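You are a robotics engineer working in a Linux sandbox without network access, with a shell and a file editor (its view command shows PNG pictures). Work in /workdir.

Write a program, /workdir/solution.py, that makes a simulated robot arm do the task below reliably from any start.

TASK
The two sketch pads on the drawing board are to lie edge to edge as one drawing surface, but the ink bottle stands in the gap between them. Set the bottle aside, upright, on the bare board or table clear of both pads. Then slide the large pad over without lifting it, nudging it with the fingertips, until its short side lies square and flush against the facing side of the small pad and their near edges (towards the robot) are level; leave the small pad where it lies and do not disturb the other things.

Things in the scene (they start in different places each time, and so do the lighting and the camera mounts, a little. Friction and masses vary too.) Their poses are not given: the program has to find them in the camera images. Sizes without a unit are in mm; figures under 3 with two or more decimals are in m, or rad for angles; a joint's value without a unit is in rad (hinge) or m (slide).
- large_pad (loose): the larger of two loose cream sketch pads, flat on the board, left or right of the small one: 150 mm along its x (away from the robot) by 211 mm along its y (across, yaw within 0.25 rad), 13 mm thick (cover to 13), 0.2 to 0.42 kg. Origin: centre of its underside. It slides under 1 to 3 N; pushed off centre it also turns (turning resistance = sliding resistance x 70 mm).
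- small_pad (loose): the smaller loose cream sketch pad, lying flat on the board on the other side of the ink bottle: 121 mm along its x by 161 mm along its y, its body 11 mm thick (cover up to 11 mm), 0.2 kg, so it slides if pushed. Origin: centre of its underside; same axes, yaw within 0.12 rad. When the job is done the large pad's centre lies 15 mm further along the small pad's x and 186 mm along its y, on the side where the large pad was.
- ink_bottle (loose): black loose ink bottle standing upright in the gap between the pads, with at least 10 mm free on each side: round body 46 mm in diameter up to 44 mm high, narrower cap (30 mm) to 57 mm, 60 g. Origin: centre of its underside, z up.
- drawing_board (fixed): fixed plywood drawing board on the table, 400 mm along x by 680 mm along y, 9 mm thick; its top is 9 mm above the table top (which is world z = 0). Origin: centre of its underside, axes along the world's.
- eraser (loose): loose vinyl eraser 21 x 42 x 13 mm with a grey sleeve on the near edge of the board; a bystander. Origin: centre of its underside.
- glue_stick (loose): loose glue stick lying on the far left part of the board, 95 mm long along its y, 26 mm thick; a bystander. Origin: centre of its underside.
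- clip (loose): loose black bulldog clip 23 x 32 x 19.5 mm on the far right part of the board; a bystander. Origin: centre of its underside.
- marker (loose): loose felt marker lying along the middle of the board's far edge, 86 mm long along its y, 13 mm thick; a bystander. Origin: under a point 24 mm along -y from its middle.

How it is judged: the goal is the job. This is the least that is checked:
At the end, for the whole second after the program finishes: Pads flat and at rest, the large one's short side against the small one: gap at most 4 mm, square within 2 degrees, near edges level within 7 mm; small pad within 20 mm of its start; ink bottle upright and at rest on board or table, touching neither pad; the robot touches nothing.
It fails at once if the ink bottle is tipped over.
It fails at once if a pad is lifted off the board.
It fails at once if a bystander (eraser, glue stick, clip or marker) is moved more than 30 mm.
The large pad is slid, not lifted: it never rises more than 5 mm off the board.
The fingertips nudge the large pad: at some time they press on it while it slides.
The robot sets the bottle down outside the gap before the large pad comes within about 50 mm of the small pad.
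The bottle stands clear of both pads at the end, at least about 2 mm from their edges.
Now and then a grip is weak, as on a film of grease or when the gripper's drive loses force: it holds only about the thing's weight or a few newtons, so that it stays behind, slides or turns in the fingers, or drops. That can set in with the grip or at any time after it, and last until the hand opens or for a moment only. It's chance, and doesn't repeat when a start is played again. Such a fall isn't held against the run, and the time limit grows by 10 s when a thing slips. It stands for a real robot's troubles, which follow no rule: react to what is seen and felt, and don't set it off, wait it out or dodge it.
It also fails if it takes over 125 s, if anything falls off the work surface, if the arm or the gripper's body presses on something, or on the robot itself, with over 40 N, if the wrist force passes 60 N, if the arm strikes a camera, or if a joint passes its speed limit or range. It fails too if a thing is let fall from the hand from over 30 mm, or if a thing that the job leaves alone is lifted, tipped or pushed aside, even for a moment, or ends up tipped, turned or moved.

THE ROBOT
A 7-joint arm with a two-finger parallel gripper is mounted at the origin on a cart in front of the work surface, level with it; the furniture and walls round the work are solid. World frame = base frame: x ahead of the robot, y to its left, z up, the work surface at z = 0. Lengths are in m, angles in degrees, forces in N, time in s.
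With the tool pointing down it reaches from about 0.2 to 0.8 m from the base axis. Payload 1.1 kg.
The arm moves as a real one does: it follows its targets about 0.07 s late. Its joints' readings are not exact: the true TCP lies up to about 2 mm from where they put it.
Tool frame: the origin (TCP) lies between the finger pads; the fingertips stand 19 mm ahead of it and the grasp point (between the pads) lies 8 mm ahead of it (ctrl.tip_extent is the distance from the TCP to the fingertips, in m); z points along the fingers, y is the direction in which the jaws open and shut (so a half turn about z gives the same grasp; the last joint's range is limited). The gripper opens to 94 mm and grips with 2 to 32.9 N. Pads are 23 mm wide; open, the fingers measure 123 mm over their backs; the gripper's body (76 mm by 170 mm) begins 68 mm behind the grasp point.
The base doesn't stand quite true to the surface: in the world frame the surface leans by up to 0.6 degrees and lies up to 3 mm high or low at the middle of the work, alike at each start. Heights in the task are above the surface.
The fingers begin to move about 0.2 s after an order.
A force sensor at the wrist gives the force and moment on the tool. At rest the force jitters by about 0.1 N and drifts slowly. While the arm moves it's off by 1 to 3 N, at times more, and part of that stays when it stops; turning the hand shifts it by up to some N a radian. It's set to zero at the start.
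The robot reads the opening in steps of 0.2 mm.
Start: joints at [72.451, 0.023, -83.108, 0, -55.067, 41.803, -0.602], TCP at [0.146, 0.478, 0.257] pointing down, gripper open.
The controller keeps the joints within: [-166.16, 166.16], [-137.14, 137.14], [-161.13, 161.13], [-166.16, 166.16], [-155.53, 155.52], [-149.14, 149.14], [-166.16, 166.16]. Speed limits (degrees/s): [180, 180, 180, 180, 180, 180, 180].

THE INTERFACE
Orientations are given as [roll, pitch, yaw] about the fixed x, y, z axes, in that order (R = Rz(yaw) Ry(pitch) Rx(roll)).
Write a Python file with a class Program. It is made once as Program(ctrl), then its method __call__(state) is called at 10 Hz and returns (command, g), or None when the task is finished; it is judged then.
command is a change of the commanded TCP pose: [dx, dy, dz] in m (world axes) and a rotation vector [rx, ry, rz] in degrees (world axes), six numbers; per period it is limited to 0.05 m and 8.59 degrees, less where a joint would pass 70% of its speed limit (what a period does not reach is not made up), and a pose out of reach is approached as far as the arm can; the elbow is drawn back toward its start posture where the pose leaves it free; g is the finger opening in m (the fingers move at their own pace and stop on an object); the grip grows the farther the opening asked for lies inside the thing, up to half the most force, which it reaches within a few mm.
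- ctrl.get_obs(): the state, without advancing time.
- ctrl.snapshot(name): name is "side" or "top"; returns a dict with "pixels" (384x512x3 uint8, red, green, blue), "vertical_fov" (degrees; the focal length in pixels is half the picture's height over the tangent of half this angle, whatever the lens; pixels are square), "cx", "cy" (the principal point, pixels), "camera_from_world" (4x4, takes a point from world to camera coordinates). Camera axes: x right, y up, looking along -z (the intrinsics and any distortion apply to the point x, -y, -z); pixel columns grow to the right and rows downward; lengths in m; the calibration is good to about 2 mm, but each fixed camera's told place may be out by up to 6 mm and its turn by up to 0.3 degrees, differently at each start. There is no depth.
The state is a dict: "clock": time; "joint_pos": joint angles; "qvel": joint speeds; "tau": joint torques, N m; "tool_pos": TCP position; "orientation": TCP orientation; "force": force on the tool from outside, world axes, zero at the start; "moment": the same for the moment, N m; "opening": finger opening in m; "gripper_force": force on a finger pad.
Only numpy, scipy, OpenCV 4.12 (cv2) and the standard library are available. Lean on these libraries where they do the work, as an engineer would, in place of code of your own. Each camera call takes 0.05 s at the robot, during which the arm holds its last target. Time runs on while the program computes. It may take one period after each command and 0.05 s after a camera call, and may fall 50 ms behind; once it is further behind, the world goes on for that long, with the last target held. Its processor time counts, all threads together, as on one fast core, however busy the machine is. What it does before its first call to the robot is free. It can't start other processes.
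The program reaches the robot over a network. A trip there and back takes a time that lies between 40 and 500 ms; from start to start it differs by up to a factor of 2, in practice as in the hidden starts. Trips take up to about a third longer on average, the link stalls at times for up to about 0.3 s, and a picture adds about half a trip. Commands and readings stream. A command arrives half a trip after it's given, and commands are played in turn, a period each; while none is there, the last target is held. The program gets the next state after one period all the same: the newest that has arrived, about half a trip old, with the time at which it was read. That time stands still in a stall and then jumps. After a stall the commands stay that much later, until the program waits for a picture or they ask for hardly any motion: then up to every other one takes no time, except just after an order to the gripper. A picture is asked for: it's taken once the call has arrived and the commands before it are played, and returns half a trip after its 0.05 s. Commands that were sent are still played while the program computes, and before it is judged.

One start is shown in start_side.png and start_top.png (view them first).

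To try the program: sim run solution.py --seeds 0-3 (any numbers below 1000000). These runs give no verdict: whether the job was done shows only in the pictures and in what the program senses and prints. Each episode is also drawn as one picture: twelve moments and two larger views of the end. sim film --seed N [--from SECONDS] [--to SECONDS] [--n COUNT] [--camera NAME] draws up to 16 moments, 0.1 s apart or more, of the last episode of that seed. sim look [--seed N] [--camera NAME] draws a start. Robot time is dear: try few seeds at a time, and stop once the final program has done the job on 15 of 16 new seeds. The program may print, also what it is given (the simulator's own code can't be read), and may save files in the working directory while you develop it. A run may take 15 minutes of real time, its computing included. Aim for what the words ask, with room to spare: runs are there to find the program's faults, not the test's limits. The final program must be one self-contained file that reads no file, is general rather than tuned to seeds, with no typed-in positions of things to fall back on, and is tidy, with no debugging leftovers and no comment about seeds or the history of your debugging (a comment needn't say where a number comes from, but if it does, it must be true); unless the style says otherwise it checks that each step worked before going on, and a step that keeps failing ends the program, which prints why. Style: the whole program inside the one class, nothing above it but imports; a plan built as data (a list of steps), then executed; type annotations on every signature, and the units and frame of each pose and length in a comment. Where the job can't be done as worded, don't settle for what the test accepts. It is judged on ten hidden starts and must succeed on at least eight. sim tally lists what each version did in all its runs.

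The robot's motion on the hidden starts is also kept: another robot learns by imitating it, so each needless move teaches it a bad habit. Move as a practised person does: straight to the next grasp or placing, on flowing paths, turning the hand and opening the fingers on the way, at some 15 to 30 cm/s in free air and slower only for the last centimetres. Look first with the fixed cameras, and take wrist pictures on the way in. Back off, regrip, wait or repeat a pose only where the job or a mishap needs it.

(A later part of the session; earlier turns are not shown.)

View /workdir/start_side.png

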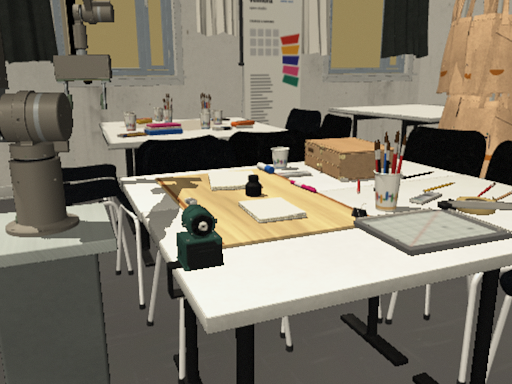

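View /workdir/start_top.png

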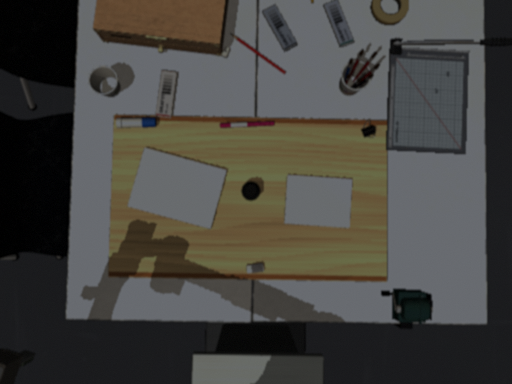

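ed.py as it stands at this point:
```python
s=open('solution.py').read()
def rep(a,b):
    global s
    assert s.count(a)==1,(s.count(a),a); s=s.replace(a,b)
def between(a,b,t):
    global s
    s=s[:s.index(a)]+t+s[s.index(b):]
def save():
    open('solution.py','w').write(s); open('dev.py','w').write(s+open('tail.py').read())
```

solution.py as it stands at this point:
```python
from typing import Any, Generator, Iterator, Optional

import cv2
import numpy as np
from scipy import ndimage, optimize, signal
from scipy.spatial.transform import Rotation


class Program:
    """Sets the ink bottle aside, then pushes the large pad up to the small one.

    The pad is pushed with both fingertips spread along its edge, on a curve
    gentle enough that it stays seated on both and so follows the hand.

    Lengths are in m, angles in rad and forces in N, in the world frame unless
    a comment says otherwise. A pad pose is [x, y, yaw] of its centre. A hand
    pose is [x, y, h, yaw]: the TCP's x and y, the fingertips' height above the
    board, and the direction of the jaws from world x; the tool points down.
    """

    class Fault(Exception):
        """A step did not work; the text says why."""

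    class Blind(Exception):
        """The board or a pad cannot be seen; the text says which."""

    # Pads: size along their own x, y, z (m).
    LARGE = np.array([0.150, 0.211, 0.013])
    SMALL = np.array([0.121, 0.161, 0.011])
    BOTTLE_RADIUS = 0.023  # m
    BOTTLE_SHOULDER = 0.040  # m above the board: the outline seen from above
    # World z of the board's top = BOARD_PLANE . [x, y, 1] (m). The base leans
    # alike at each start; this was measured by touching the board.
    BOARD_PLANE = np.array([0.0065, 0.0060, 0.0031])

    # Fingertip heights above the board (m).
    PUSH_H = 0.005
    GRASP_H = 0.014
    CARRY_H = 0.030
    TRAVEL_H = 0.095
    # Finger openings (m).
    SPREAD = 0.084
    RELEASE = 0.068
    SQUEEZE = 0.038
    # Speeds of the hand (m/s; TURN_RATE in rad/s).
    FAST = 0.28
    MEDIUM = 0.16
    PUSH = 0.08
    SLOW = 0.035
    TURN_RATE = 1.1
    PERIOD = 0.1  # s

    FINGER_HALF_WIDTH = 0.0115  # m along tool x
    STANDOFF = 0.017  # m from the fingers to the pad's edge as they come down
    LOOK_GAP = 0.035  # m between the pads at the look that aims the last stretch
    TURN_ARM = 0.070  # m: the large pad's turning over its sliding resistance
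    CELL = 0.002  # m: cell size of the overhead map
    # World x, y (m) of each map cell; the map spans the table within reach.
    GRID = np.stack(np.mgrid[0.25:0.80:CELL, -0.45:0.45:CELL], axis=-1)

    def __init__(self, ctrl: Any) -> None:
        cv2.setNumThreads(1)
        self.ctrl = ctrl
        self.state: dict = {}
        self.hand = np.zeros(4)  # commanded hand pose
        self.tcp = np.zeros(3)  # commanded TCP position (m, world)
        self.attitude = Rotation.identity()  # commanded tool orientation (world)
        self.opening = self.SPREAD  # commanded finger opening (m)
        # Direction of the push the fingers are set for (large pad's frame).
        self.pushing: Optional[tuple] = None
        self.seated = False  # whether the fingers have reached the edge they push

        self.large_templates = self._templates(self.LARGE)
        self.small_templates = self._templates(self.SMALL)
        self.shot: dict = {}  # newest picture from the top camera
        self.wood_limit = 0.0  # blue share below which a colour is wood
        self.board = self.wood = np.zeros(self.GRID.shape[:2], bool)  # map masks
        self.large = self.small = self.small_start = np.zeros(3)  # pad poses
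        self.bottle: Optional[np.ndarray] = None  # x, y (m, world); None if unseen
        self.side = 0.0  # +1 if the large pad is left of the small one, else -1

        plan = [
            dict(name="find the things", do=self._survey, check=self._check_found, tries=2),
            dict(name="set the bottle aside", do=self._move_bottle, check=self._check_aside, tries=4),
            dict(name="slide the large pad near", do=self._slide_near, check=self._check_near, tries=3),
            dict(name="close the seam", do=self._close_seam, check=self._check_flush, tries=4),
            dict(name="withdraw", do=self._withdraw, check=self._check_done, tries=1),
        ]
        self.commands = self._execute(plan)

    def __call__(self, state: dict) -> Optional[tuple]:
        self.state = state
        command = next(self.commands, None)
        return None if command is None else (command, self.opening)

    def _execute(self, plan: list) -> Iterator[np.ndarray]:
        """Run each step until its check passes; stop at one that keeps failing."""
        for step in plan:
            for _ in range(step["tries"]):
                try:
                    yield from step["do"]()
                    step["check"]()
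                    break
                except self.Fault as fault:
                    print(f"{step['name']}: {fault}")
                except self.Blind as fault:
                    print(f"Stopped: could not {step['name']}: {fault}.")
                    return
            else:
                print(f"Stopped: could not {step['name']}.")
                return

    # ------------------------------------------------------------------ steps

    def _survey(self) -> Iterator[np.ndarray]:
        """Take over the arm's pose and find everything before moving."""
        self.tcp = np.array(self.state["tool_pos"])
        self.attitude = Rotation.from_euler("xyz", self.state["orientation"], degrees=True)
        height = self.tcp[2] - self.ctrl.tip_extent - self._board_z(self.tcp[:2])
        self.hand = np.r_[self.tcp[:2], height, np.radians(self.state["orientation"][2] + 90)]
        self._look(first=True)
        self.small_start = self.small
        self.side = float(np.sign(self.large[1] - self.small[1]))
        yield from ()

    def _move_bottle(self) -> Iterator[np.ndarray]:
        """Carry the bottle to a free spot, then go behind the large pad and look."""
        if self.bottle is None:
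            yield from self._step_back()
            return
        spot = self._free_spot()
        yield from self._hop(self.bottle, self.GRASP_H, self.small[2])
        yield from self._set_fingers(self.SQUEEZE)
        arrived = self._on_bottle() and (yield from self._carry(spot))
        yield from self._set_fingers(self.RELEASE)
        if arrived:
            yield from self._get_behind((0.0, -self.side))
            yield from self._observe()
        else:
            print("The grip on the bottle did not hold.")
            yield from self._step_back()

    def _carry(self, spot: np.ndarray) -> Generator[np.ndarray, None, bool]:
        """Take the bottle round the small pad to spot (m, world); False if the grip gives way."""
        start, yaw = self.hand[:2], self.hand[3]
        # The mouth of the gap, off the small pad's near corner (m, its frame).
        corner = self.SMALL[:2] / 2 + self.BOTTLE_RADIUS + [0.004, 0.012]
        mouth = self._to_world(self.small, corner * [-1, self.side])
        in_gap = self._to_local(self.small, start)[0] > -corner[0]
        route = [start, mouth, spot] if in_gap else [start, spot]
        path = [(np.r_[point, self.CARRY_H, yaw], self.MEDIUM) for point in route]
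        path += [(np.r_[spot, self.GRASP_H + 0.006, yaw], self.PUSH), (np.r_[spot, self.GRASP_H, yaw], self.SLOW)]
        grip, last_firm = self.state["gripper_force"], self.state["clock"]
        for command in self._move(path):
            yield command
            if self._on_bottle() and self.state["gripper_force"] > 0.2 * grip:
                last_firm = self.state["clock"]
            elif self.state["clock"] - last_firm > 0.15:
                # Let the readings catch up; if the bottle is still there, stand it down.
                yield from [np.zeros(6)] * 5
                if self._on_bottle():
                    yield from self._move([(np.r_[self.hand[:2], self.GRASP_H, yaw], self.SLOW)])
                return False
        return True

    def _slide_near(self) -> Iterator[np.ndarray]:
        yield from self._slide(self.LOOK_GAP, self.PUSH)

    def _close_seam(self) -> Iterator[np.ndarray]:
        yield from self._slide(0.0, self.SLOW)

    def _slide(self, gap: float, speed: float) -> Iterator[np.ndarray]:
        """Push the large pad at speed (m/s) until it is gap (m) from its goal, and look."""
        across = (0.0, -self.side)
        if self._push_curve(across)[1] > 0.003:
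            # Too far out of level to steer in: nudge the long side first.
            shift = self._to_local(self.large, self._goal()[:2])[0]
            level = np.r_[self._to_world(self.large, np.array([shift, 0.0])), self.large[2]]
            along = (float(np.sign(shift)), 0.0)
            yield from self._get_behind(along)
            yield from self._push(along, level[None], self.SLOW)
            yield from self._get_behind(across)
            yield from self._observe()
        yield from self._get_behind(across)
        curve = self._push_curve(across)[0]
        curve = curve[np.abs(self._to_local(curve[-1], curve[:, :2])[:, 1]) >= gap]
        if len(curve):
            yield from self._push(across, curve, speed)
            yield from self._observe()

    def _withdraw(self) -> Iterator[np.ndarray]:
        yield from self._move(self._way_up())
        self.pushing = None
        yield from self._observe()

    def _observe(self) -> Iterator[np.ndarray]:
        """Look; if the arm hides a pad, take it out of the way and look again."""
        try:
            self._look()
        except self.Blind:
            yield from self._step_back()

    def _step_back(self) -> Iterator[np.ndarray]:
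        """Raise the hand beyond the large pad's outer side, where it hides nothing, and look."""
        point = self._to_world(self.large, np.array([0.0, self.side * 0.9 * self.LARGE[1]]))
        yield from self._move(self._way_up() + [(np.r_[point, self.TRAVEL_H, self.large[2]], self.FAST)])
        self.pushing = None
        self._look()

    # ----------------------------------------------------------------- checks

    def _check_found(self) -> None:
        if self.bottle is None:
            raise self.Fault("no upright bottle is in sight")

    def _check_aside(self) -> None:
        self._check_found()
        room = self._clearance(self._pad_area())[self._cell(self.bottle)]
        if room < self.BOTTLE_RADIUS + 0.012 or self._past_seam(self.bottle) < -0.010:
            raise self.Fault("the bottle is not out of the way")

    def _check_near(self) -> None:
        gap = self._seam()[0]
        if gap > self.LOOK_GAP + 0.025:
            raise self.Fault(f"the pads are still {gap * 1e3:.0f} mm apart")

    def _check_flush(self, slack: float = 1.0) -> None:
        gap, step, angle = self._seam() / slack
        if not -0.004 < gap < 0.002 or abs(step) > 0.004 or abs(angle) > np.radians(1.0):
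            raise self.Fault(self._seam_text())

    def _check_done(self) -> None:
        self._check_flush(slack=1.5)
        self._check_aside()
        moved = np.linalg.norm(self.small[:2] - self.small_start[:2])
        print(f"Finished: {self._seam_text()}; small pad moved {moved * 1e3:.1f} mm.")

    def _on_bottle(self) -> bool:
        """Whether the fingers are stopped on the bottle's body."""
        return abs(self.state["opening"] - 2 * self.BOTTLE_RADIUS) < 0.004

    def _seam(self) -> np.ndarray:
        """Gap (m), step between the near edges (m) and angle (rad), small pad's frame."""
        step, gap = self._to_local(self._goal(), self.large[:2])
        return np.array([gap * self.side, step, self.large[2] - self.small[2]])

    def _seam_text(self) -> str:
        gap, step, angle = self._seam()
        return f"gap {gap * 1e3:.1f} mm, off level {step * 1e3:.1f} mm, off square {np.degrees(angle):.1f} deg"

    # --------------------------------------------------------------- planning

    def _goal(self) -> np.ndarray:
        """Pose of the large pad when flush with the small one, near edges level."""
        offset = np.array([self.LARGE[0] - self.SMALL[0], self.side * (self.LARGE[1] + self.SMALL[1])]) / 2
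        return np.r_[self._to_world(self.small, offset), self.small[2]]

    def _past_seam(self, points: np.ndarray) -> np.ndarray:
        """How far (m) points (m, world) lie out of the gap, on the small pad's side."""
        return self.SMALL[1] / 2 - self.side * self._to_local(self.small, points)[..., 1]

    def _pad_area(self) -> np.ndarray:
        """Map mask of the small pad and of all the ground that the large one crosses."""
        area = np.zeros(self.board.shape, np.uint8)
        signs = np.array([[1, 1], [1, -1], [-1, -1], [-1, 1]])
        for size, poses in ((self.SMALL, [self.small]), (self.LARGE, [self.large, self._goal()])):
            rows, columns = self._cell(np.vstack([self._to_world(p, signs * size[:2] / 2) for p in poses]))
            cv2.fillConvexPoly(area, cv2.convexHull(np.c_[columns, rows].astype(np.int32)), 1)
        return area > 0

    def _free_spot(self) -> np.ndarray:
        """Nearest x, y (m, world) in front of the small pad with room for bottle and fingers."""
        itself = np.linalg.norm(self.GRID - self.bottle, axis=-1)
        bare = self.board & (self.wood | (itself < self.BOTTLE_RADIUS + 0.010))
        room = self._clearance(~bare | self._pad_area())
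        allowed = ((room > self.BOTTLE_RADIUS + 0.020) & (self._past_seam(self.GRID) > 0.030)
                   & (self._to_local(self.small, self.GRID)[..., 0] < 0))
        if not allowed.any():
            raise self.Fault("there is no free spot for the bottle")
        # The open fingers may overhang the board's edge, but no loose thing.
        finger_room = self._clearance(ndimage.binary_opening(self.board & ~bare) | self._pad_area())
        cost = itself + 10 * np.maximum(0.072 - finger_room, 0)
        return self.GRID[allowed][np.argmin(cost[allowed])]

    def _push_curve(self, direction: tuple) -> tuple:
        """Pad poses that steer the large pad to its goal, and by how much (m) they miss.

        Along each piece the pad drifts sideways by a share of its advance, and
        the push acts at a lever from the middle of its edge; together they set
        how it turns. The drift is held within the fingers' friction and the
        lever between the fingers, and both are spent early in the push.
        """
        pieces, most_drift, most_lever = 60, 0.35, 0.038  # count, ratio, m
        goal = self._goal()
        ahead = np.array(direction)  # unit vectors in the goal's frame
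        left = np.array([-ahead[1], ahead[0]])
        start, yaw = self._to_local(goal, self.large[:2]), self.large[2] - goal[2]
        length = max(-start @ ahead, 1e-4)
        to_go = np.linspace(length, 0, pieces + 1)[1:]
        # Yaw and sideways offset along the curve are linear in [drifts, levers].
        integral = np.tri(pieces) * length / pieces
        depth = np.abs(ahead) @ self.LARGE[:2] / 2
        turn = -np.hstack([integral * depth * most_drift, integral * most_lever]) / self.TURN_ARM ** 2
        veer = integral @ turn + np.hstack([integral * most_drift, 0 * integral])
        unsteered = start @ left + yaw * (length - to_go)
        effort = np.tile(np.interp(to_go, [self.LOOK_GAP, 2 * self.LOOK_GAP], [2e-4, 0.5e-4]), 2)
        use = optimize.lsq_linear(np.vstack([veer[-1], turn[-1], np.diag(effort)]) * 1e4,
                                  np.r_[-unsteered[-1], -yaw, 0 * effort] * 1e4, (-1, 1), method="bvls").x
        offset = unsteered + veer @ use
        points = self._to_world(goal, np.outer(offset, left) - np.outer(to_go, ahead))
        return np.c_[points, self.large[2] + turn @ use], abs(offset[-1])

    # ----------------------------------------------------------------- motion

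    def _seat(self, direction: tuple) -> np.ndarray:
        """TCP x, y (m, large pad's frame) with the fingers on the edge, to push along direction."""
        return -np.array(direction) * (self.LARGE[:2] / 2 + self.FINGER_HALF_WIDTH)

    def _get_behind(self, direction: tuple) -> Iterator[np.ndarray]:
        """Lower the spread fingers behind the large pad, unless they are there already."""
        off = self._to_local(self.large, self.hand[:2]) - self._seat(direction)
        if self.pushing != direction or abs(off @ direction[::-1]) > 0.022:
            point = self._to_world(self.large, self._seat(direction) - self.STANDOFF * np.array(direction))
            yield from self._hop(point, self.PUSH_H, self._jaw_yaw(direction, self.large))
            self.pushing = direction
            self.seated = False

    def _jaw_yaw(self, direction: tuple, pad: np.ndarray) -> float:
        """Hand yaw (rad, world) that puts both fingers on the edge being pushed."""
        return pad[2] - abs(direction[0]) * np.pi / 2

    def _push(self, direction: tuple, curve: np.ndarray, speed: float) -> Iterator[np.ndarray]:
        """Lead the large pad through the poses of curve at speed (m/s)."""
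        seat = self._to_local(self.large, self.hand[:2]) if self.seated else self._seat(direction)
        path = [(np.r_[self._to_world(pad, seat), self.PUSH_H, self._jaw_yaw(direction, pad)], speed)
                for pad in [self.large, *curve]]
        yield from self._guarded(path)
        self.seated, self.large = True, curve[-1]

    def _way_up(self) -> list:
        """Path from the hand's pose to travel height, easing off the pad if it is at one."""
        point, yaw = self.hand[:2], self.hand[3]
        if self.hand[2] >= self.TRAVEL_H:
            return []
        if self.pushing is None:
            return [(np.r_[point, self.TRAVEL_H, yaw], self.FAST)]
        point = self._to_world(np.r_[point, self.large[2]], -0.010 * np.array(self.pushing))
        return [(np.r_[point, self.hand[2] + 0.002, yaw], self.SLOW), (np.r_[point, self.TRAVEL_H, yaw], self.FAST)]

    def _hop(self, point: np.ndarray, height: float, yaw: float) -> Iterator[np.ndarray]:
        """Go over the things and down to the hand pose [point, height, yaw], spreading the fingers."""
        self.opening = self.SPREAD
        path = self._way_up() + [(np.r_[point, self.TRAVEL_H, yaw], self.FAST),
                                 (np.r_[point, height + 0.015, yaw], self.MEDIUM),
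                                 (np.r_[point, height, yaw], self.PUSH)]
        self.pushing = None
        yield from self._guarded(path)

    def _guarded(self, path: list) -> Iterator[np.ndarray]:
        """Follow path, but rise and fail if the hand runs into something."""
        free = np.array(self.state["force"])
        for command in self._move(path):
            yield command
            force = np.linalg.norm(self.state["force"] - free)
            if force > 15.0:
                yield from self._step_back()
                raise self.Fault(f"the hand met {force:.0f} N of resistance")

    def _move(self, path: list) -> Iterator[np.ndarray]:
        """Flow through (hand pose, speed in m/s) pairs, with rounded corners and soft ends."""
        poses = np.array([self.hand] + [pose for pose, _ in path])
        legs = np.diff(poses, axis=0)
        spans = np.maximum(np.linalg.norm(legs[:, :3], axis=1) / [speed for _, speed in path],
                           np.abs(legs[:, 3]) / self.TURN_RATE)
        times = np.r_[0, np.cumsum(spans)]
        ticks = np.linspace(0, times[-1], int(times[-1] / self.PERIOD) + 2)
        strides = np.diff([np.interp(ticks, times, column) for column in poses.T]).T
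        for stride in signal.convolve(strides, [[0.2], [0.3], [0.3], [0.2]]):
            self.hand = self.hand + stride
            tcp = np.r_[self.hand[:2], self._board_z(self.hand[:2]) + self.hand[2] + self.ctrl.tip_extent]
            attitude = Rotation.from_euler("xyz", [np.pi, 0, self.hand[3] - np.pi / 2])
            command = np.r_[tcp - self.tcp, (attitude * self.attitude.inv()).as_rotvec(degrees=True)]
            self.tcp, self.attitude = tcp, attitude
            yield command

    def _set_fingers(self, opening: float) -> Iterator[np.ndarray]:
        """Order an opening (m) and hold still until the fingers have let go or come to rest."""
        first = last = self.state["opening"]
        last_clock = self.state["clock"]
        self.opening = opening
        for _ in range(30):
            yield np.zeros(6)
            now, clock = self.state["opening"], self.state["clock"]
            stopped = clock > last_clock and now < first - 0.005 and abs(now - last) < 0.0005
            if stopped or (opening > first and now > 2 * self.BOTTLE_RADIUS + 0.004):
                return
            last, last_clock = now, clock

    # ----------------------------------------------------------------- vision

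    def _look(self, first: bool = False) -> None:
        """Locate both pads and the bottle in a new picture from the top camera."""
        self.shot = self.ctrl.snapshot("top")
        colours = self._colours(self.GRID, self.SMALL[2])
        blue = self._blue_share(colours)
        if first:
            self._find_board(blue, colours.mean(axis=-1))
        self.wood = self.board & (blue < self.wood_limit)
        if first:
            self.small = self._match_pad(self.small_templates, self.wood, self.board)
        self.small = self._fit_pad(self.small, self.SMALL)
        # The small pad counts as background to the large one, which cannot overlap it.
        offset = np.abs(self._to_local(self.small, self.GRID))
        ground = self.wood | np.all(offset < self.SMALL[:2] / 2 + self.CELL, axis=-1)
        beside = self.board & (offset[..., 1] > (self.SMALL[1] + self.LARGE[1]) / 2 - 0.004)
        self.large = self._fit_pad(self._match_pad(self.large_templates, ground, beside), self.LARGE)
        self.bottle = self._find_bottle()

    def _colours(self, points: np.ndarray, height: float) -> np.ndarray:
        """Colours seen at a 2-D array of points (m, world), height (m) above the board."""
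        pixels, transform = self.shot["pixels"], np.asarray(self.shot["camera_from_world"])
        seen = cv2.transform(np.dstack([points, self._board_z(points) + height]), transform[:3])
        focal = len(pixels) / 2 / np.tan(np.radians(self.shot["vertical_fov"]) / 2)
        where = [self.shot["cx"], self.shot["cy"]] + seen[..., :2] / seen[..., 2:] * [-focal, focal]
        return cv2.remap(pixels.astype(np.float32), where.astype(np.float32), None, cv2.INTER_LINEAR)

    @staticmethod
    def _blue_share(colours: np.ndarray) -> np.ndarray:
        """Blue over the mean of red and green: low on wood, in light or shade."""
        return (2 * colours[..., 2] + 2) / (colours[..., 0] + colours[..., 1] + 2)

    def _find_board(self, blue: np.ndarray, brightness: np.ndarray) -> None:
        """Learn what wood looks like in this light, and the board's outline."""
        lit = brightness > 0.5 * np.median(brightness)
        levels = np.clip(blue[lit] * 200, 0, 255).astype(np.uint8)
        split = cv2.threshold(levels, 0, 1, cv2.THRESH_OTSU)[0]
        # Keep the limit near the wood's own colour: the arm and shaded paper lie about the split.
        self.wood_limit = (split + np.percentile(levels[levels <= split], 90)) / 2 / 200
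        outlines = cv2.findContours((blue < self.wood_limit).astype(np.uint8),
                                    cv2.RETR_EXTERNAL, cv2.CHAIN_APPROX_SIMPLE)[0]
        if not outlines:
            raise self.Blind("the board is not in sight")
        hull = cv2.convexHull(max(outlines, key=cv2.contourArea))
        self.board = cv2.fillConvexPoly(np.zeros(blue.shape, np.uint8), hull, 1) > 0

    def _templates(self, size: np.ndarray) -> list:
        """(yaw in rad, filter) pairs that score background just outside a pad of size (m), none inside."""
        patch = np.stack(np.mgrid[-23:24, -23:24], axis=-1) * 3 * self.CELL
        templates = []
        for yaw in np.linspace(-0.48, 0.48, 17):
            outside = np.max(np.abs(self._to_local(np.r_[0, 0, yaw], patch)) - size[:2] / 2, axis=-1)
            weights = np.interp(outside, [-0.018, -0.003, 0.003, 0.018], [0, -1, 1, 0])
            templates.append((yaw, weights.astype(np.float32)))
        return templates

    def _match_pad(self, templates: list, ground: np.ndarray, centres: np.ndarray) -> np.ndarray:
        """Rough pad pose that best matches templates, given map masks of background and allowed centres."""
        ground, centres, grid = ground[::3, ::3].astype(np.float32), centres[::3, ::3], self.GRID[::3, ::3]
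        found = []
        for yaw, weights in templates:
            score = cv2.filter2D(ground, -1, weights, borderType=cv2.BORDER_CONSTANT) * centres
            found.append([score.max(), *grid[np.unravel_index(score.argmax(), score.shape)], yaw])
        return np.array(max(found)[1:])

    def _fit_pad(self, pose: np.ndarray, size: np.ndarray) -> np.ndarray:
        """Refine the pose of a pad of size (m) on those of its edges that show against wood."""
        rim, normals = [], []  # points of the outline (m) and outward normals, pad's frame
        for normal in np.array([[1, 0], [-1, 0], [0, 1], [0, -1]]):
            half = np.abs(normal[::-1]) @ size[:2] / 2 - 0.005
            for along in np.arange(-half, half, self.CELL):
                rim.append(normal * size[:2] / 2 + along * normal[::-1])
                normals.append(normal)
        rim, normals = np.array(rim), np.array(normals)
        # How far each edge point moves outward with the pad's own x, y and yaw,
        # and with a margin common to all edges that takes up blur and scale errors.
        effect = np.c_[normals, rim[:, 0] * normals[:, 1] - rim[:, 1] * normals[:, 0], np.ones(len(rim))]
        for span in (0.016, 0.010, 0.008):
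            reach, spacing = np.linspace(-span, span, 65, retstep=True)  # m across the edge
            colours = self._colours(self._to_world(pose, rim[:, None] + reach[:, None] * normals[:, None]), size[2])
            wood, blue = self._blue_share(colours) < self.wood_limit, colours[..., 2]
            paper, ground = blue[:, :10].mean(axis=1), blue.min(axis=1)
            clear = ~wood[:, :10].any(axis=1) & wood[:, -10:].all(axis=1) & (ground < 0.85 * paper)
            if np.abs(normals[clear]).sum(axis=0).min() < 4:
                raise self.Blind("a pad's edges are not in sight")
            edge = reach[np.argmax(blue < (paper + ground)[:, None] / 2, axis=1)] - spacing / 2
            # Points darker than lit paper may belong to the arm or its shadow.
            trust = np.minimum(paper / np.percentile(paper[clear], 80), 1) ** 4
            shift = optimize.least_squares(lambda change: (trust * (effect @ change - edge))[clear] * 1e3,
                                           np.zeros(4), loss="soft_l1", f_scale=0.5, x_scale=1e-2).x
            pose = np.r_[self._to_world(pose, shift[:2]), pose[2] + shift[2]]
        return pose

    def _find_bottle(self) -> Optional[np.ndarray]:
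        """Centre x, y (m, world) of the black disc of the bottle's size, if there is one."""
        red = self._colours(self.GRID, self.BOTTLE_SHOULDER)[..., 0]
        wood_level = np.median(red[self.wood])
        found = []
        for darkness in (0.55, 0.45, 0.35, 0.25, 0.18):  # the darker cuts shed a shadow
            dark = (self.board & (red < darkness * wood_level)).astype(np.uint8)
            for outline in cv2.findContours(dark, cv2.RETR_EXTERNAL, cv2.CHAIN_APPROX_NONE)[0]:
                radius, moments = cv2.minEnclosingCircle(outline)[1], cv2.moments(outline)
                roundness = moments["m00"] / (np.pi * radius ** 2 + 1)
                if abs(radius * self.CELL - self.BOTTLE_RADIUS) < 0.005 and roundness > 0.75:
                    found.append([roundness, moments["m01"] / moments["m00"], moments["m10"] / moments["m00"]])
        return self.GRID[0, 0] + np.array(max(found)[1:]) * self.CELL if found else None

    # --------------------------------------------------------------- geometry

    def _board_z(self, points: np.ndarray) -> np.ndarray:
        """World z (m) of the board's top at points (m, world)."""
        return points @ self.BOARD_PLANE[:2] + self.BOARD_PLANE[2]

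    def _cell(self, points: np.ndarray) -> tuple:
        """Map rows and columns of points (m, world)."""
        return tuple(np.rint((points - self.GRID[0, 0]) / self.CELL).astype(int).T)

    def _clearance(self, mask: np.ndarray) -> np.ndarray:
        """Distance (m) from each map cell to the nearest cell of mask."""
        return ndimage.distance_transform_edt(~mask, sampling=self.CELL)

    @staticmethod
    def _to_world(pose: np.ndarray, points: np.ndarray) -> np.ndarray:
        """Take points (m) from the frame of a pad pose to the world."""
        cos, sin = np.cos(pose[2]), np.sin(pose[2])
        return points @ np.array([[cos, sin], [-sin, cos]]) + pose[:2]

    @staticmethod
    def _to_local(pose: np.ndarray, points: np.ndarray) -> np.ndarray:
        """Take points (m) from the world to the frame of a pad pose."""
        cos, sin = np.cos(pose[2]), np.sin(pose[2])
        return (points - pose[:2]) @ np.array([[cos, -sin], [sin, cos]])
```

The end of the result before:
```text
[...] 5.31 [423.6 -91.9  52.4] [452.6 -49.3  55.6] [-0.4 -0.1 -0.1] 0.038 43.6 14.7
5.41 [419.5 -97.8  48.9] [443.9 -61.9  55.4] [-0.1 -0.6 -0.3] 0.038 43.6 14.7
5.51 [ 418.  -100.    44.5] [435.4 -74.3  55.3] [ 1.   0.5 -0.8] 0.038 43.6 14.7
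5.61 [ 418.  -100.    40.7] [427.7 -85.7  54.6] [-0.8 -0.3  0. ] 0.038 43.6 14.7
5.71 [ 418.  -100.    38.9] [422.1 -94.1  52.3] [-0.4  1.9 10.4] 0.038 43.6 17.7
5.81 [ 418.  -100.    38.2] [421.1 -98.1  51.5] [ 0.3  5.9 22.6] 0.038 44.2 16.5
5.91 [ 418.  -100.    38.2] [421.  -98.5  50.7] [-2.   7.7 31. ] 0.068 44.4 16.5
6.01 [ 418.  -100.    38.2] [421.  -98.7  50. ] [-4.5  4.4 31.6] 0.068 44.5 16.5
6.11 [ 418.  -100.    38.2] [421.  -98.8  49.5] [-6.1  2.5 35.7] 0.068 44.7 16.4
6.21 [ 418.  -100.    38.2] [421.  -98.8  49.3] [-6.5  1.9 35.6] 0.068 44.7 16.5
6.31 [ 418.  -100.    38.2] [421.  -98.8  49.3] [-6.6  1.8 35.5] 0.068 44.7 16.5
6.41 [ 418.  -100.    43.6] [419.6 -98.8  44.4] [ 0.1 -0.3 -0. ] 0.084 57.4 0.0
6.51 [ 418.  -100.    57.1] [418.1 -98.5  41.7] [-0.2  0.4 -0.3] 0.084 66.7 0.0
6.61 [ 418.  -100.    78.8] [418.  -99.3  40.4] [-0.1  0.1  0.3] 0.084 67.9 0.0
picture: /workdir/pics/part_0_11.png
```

```bash
cd /workdir; python3 - <<'E'
from ed import *
rep("0.2 * grip","0.5 * grip"); save()
E
sim run solution.py --seeds 100-107
```

```text
seed 100: ran (18.07 s, 0.1 s of it while the program computed)
  peaks (forces smoothed over 0.04 s; joint_speed as a share of its limit): {'wrist_N': 2.61, 'joint_speed': 0.26}
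  printed:
    Finished: gap 0.1 mm, off level 0.0 mm, off square 0.0 deg; small pad moved 1.6 mm.
seed 101: ran (26.18 s, 0.15 s of it while the program computed)
  peaks (forces smoothed over 0.04 s; joint_speed as a share of its limit): {'wrist_N': 2.95, 'joint_speed': 0.24}
  printed:
    The grip on the bottle did not hold.
    set the bottle aside: the bottle is not out of the way
    Finished: gap -0.7 mm, off level -1.8 mm, off square -0.2 deg; small pad moved 0.4 mm.
seed 102: ran (17.64 s, 0.1 s of it while the program computed)
  peaks (forces smoothed over 0.04 s; joint_speed as a share of its limit): {'wrist_N': 1.32, 'joint_speed': 0.24}
  printed:
    Finished: gap 0.2 mm, off level -1.3 mm, off square -0.4 deg; small pad moved 1.2 mm.
seed 103: ran (17.8 s, 0.11 s of it while the program computed)
  peaks (forces smoothed over 0.04 s; joint_speed as a share of its limit): {'wrist_N': 1.41, 'joint_speed': 0.25}
  printed:
    Finished: gap -1.0 mm, off level -0.4 mm, off square -0.4 deg; small pad moved 0.2 mm.
seed 104: ran (26.16 s, 0.14 s of it while the program computed)
  peaks (forces smoothed over 0.04 s; joint_speed as a share of its limit): {'wrist_N': 1.61, 'joint_speed': 0.24}
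  printed:
    The grip on the bottle did not hold.
    set the bottle aside: the bottle is not out of the way
    Finished: gap -0.5 mm, off level -1.4 mm, off square -0.1 deg; small pad moved 0.4 mm.
seed 105: ran (18.42 s, 0.07 s of it while the program computed)
  peaks (forces smoothed over 0.04 s; joint_speed as a share of its limit): {'wrist_N': 2.09, 'joint_speed': 0.25}
  printed:
    Finished: gap -0.9 mm, off level 2.2 mm, off square -0.2 deg; small pad moved 1.4 mm.
seed 106: ran (18.33 s, 0.12 s of it while the program computed)
  peaks (forces smoothed over 0.04 s; joint_speed as a share of its limit): {'wrist_N': 2.11, 'joint_speed': 0.24}
  printed:
    Finished: gap -3.4 mm, off level -1.7 mm, off square -0.3 deg; small pad moved 0.6 mm.
seed 107: ran (17.08 s, 0.12 s of it while the program computed)
  peaks (forces smoothed over 0.04 s; joint_speed as a share of its limit): {'wrist_N': 25.31, 'joint_speed': 0.25}
  printed:
    Finished: gap -0.7 mm, off level -0.8 mm, off square 0.0 deg; small pad moved 1.0 mm.
seed 100 drawn, picture: /workdir/pics/film_35_100.png
seed 101 drawn, picture: /workdir/pics/film_35_101.png
seed 102 drawn, picture: /workdir/pics/film_35_102.png
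seed 103 drawn, picture: /workdir/pics/film_35_103.png
seed 104 drawn, picture: /workdir/pics/film_35_104.png
seed 105 drawn, picture: /workdir/pics/film_35_105.png
seed 106 drawn, picture: /workdir/pics/film_35_106.png
seed 107 drawn, picture: /workdir/pics/film_35_107.png
8 run
```

```bash
cd /workdir; sim run solution.py --seeds 108-115 | grep -v drawn; python3 -c "
import cv2,glob,numpy as np
I=[cv2.imread(glob.glob(f'pics/film_*_{s}.png')[0]) for s in range(100,116)]
for n,T in (('a',[i[780:1030,120:490] for i in I]),('b',[i[830:1010,760:1080] for i in I])):
  cv2.imwrite(n+'.png',cv2.resize(np.vstack([np.hstack(T[i:i+4]) for i in range(0,16,4)]),None,fx=1.35,fy=1.35,interpolation=2))"
```

View /workdir/a.png

View /workdir/b.png

```text
seed 108: ran (17.97 s, 0.05 s of it while the program computed)
  peaks (forces smoothed over 0.04 s; joint_speed as a share of its limit): {'wrist_N': 1.32, 'joint_speed': 0.27}
  printed:
    Finished: gap -0.2 mm, off level -0.6 mm, off square 0.0 deg; small pad moved 0.2 mm.
seed 109: ran (16.22 s, 0.07 s of it while the program computed)
  peaks (forces smoothed over 0.04 s; joint_speed as a share of its limit): {'wrist_N': 1.59, 'joint_speed': 0.25}
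  printed:
    Finished: gap 0.3 mm, off level -0.5 mm, off square 0.3 deg; small pad moved 0.4 mm.
seed 110: ran (18.23 s, 0.07 s of it while the program computed)
  peaks (forces smoothed over 0.04 s; joint_speed as a share of its limit): {'wrist_N': 1.71, 'joint_speed': 0.25}
  printed:
    Finished: gap -0.3 mm, off level -0.4 mm, off square -0.1 deg; small pad moved 2.1 mm.
seed 111: ran (18.81 s, 0.07 s of it while the program computed)
  peaks (forces smoothed over 0.04 s; joint_speed as a share of its limit): {'wrist_N': 1.72, 'joint_speed': 0.26}
  printed:
    Finished: gap -1.0 mm, off level -1.8 mm, off square -0.3 deg; small pad moved 0.5 mm.
seed 112: ran (17.8 s)
  peaks (forces smoothed over 0.04 s; joint_speed as a share of its limit): {'wrist_N': 1.32, 'joint_speed': 0.25}
  printed:
    Finished: gap -0.7 mm, off level -1.2 mm, off square 0.1 deg; small pad moved 0.2 mm.
seed 113: ran (18.1 s, 0.11 s of it while the program computed)
  peaks (forces smoothed over 0.04 s; joint_speed as a share of its limit): {'wrist_N': 3.38, 'joint_speed': 0.25}
  printed:
    Finished: gap -0.4 mm, off level 0.1 mm, off square 0.1 deg; small pad moved 1.6 mm.
seed 114: ran (17.7 s, 0.06 s of it while the program computed)
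  peaks (forces smoothed over 0.04 s; joint_speed as a share of its limit): {'wrist_N': 1.3, 'joint_speed': 0.25}
  printed:
    Finished: gap -0.0 mm, off level -1.2 mm, off square 0.3 deg; small pad moved 0.3 mm.
seed 115: ran (18.12 s, 0.07 s of it while the program computed)
  peaks (forces smoothed over 0.04 s; joint_speed as a share of its limit): {'wrist_N': 1.51, 'joint_speed': 0.24}
  printed:
    Finished: gap -0.5 mm, off level 0.9 mm, off square -0.0 deg; small pad moved 0.8 mm.
8 run
```

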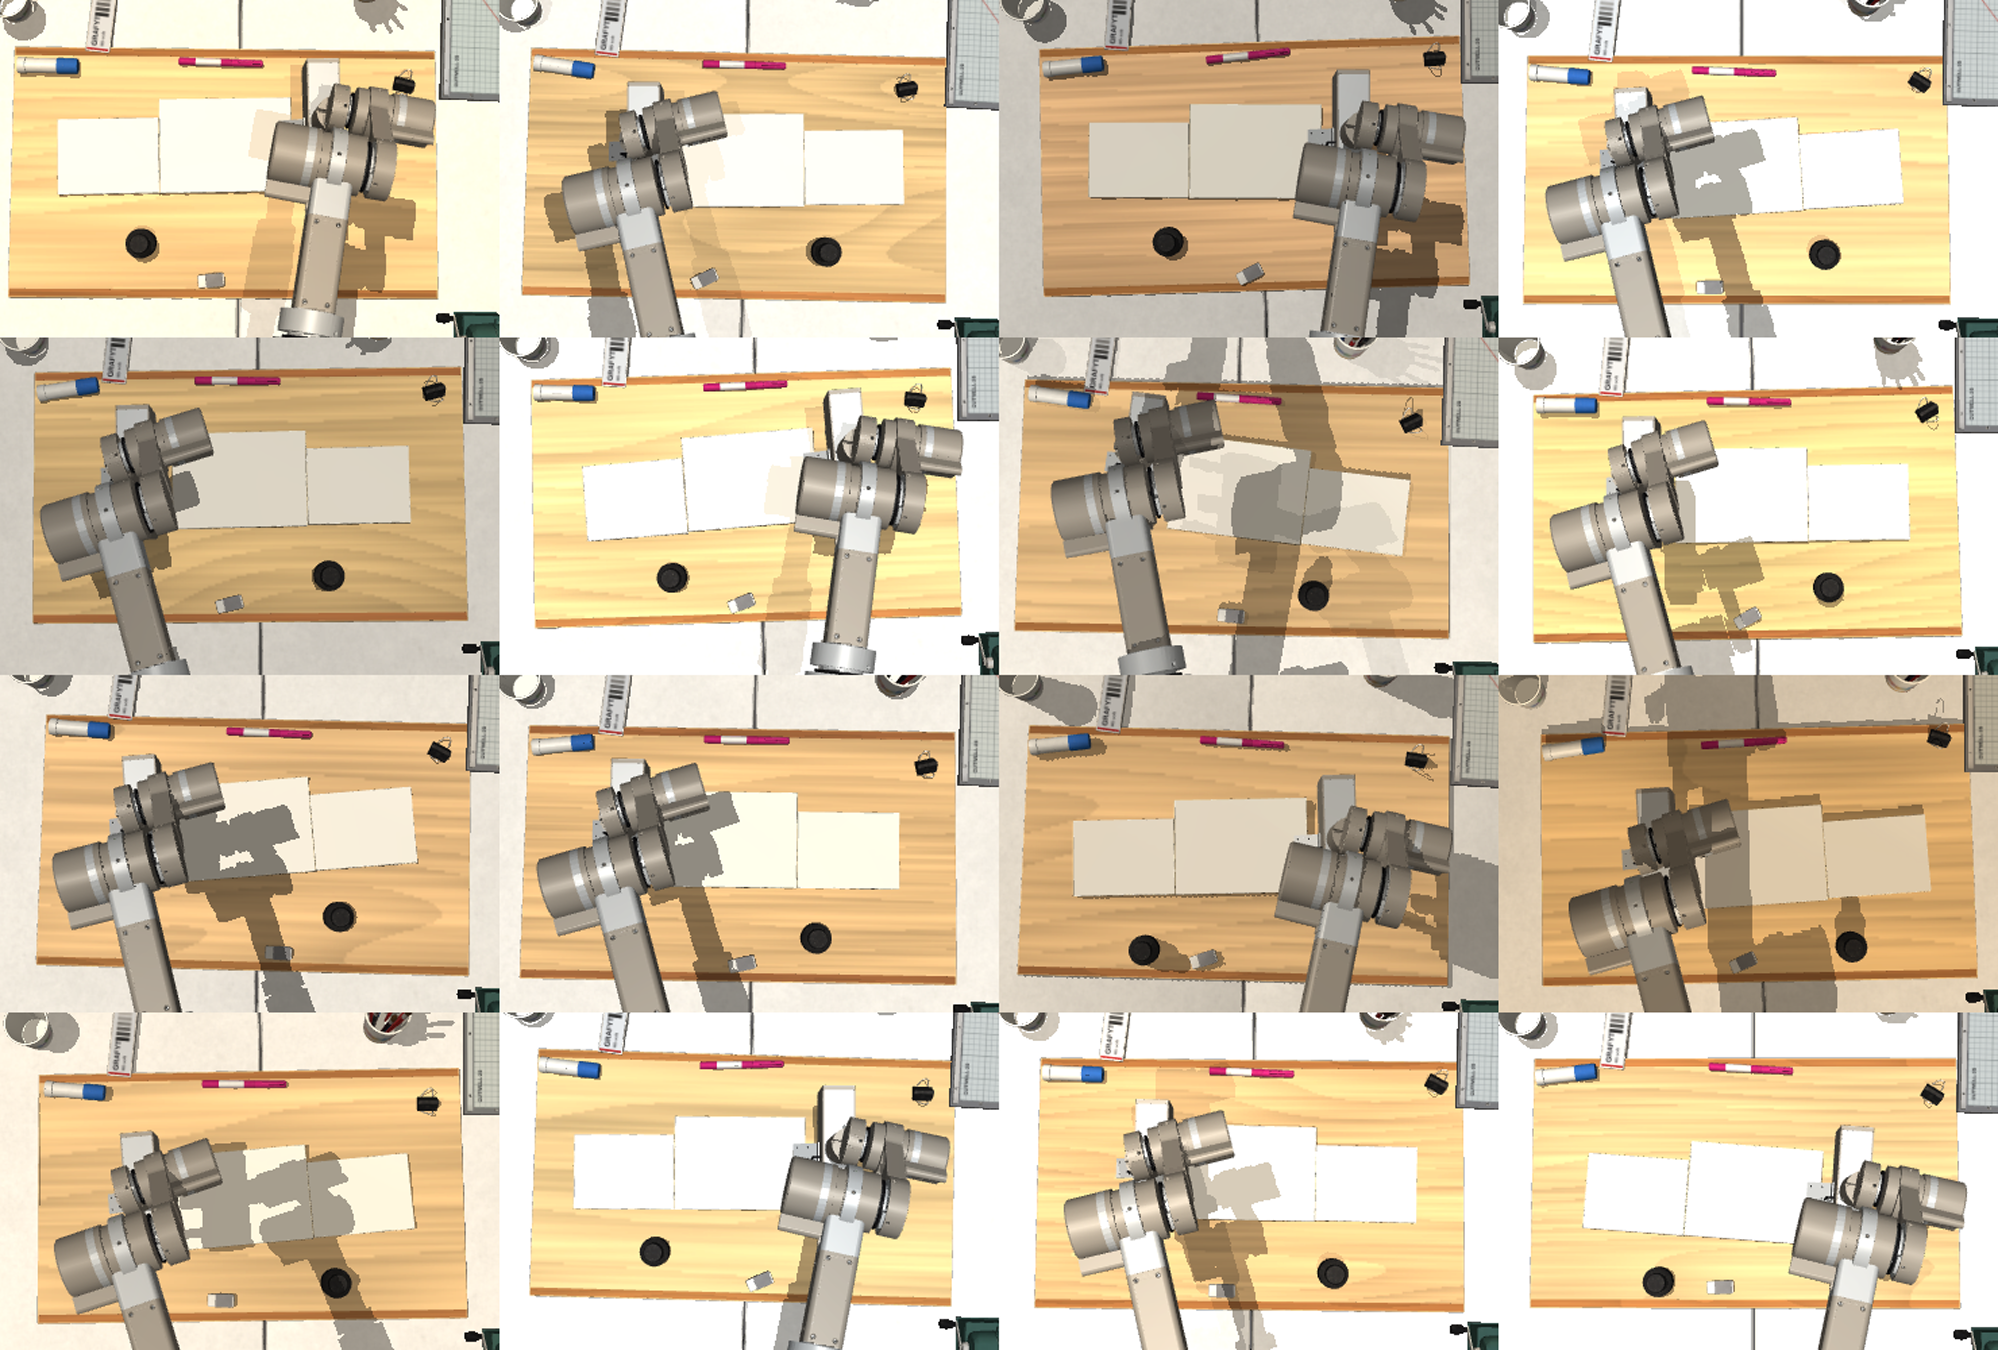

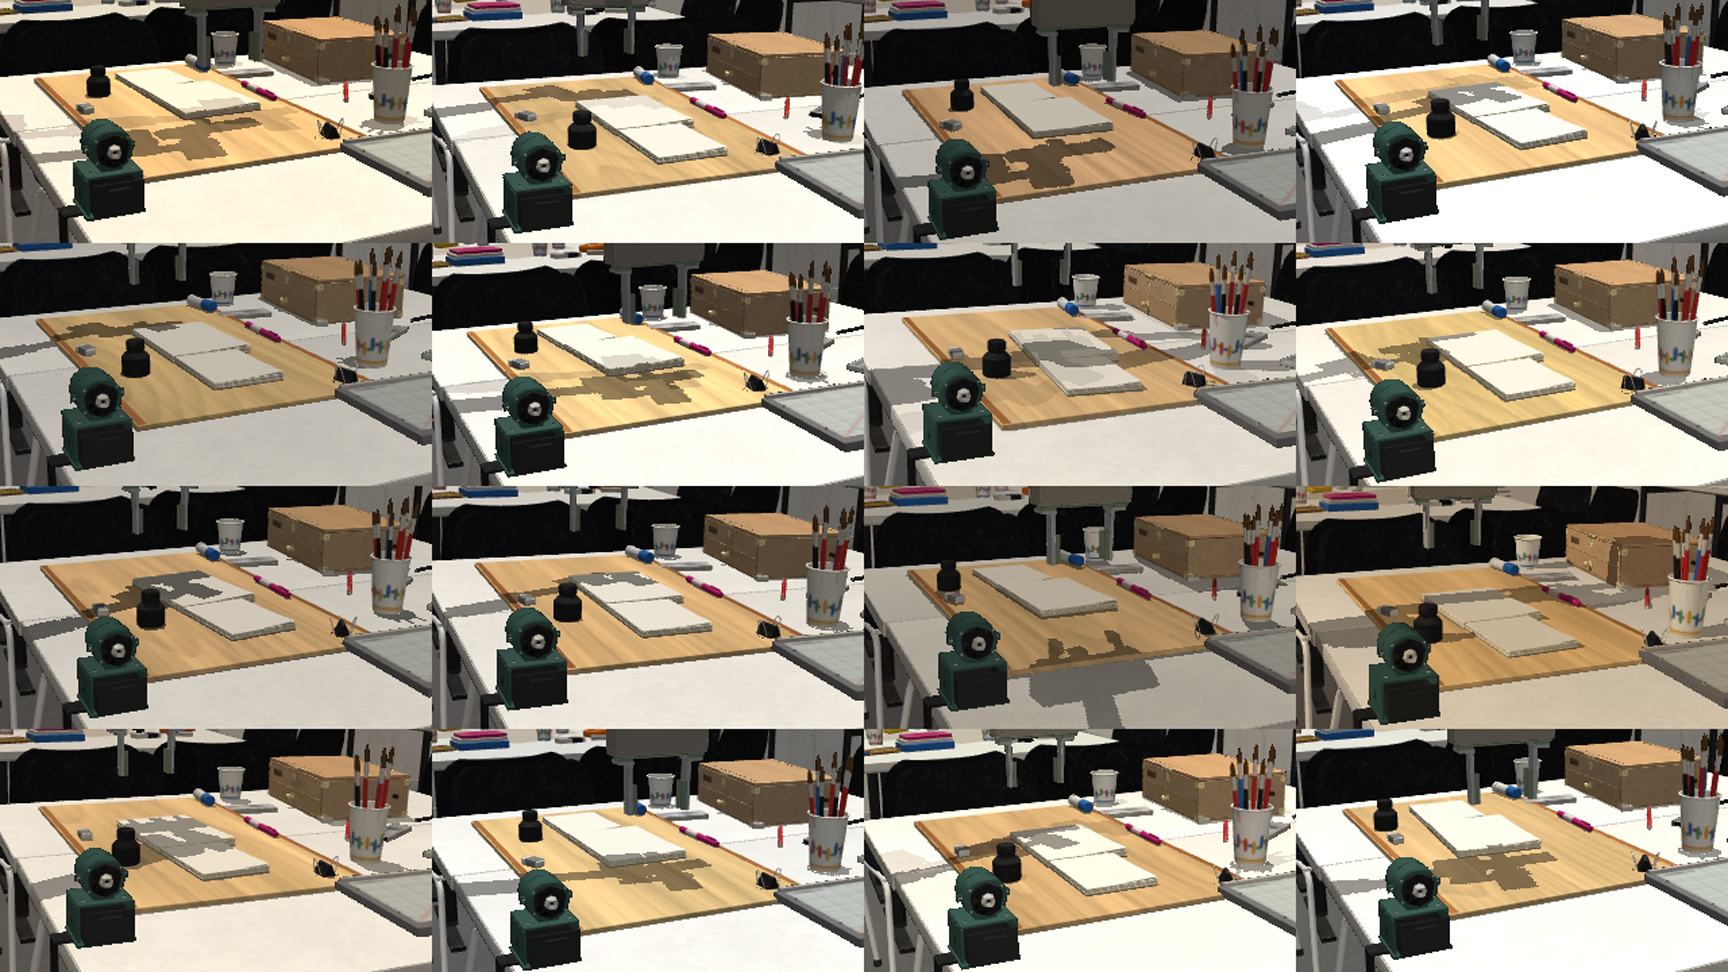

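```bash
cd /workdir; f=$(sim film --seed 107 --from 3.8 --to 11.3 --n 16 --camera side | awk '{print $2}'); cp $f a.png; python3 - <<'E'
import ast
t=ast.parse(open('solution.py').read()); print([type(n).__name__ for n in t.body])
print([f.name for f in ast.walk(t) if isinstance(f,ast.FunctionDef) and (f.returns is None or any(a.annotation is None and a.arg!='self' for a in f.args.args))])
E
grep -nE "seed|open\(|pickle" solution.py; sim tally | tail -8; rm -f t1.py t2.py t3.py
```

View /workdir/a.png

```text
['ImportFrom', 'Import', 'Import', 'ImportFrom', 'ImportFrom', 'ClassDef']
[]
version 4, dev.py: 3 runs, on seeds 2-4; peak wrist force 18 N, highest fall 0 mm, largest shift of a thing to be left alone 2 mm
version 5, dev.py: 4 runs, on seeds 5-8; peak wrist force 3 N, highest fall 0 mm, largest shift of a thing to be left alone 3 mm
version 6, dev.py: 3 runs, on seeds 9-11; peak wrist force 3 N, highest fall 0 mm, largest shift of a thing to be left alone 2 mm
version 7, t1.py: 2 runs, on seeds 12-13; peak wrist force 34 N, highest fall 0 mm, largest shift of a thing to be left alone 2 mm
version 8, t2.py: 2 runs, on seeds 14-15; peak wrist force 5 N, highest fall 6 mm, largest shift of a thing to be left alone 1 mm
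version 9, t3.py: 1 runs, on seeds 11; peak wrist force 4 N, highest fall 0 mm, largest shift of a thing to be left alone 5 mm
version 10, dev.py: 1 runs, on seeds 11; peak wrist force 36 N, highest fall 0 mm, largest shift of a thing to be left alone 1 mm
version 11, solution.py as it stands: 16 runs, on seeds 100-115; peak wrist force 25 N, highest fall 0 mm, largest shift of a thing to be left alone 2 mm
```

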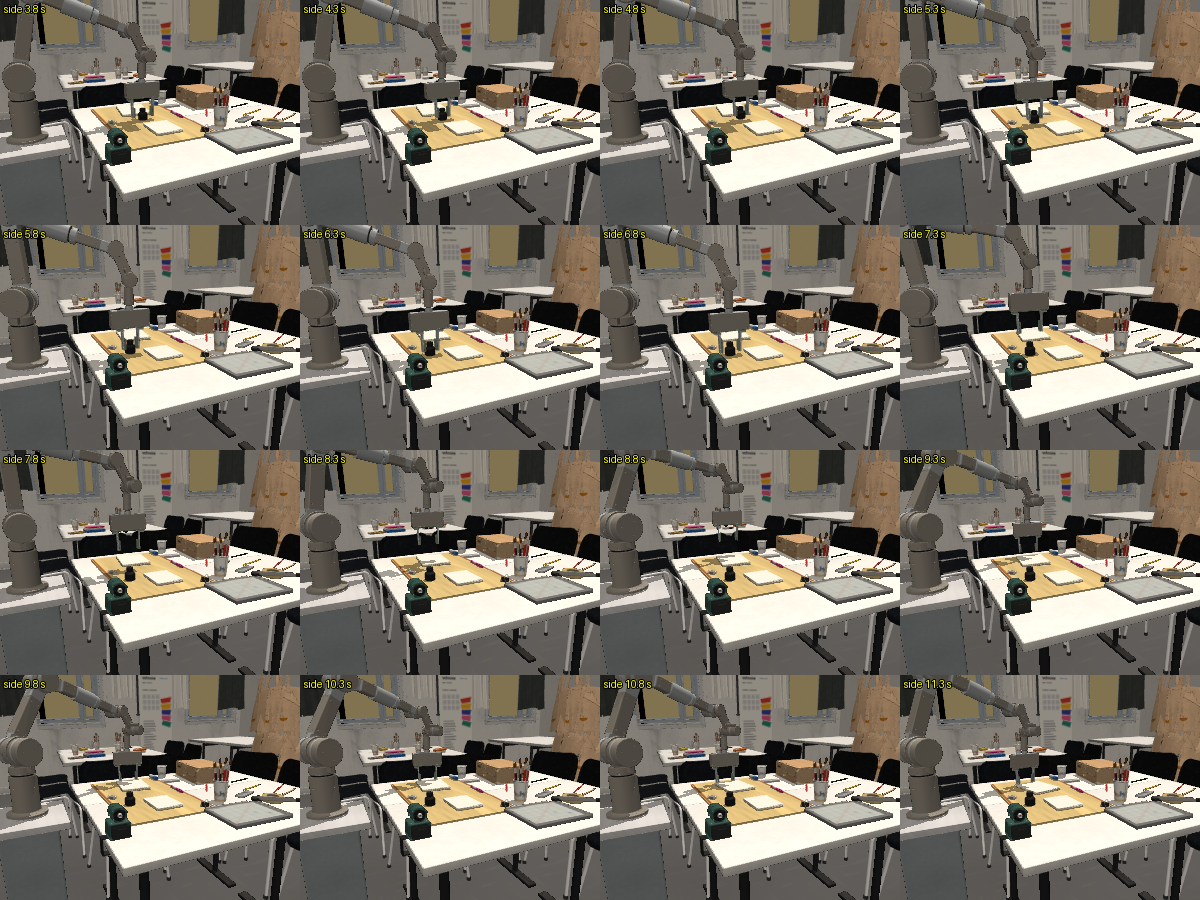

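```bash
cd /workdir; python3 - <<'E'
from ed import *
rep("shift = self._to_local(self.large, self._goal()[:2])[0]","shift = -self._seam()[1]"); save()
E
sed 's/60, 0.35, 0.038/60, 0.15, 0.020/' solution.py > t3.py; sim run t3.py --seeds 11; sim run solution.py --seeds 116-117; sim tally | tail -3; rm t3.py
python3 -c "
import cv2,glob,numpy as np
cv2.imwrite('a.png',np.vstack([cv2.imread(glob.glob(f'pics/film_*_{s}.png')[0])[675:] for s in (116,117)]))"
```

View /workdir/a.png

```text
seed 11: ran (25.67 s, 0.06 s of it while the program computed)
  peaks (forces smoothed over 0.04 s; joint_speed as a share of its limit): {'wrist_N': 1.92, 'joint_speed': 0.34}
  printed:
    Finished: gap -0.9 mm, off level -1.4 mm, off square -0.1 deg; small pad moved 0.1 mm.
seed 11 drawn, picture: /workdir/pics/film_44_11.png
1 run
seed 116: ran (17.26 s, 0.05 s of it while the program computed)
  peaks (forces smoothed over 0.04 s; joint_speed as a share of its limit): {'wrist_N': 1.48, 'joint_speed': 0.23}
  printed:
    Finished: gap -0.1 mm, off level 1.0 mm, off square -0.0 deg; small pad moved 1.3 mm.
seed 117: ran (18.18 s)
  peaks (forces smoothed over 0.04 s; joint_speed as a share of its limit): {'wrist_N': 2.3, 'joint_speed': 0.23}
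  printed:
    Finished: gap -0.3 mm, off level 2.7 mm, off square 0.1 deg; small pad moved 1.2 mm.
seed 116 drawn, picture: /workdir/pics/film_46_116.png
seed 117 drawn, picture: /workdir/pics/film_46_117.png
2 run
version 11, solution.py: 16 runs, on seeds 100-115; peak wrist force 25 N, highest fall 0 mm, largest shift of a thing to be left alone 2 mm
version 12, t3.py: 1 runs, on seeds 11; peak wrist force 2 N, highest fall 0 mm, largest shift of a thing to be left alone 0 mm
version 13, solution.py as it stands: 2 runs, on seeds 116-117; peak wrist force 2 N, highest fall 0 mm, largest shift of a thing to be left alone 2 mm
```

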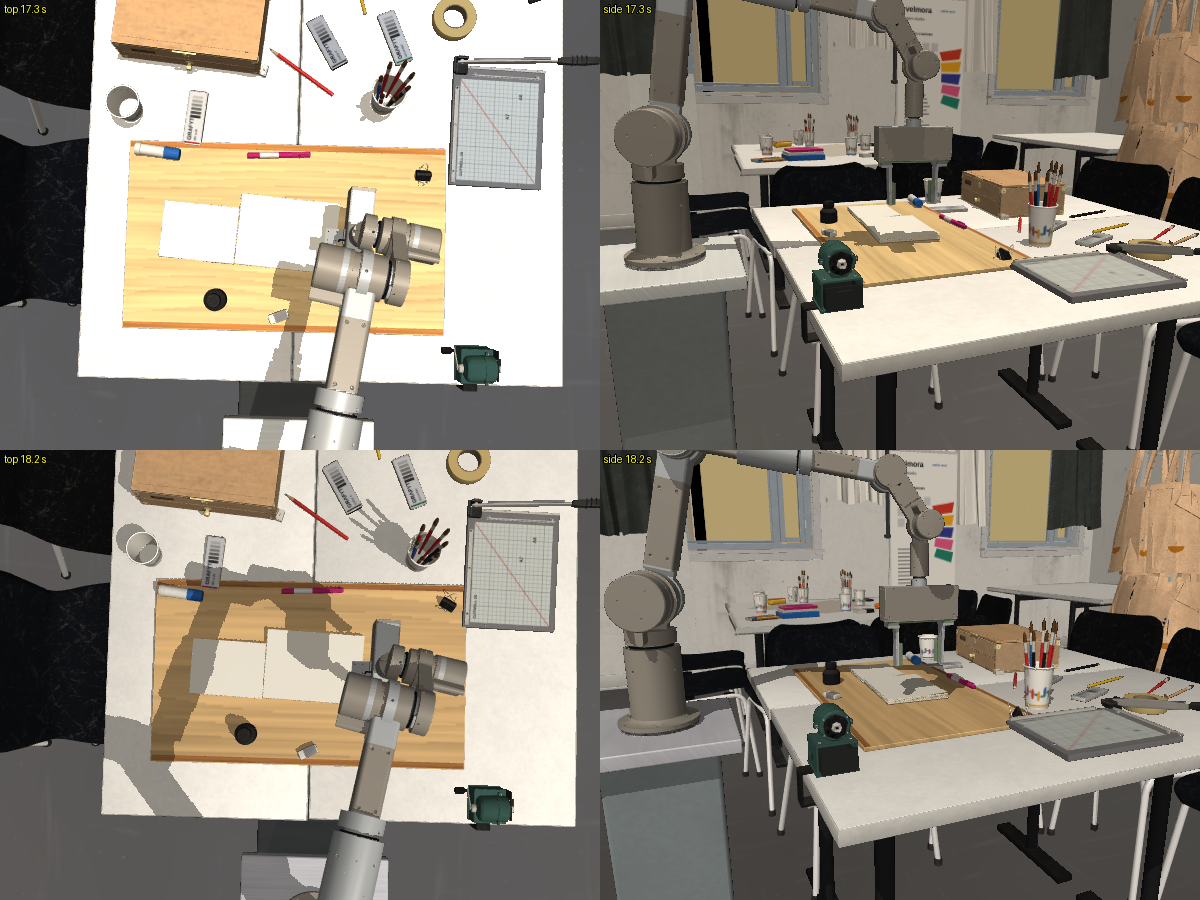

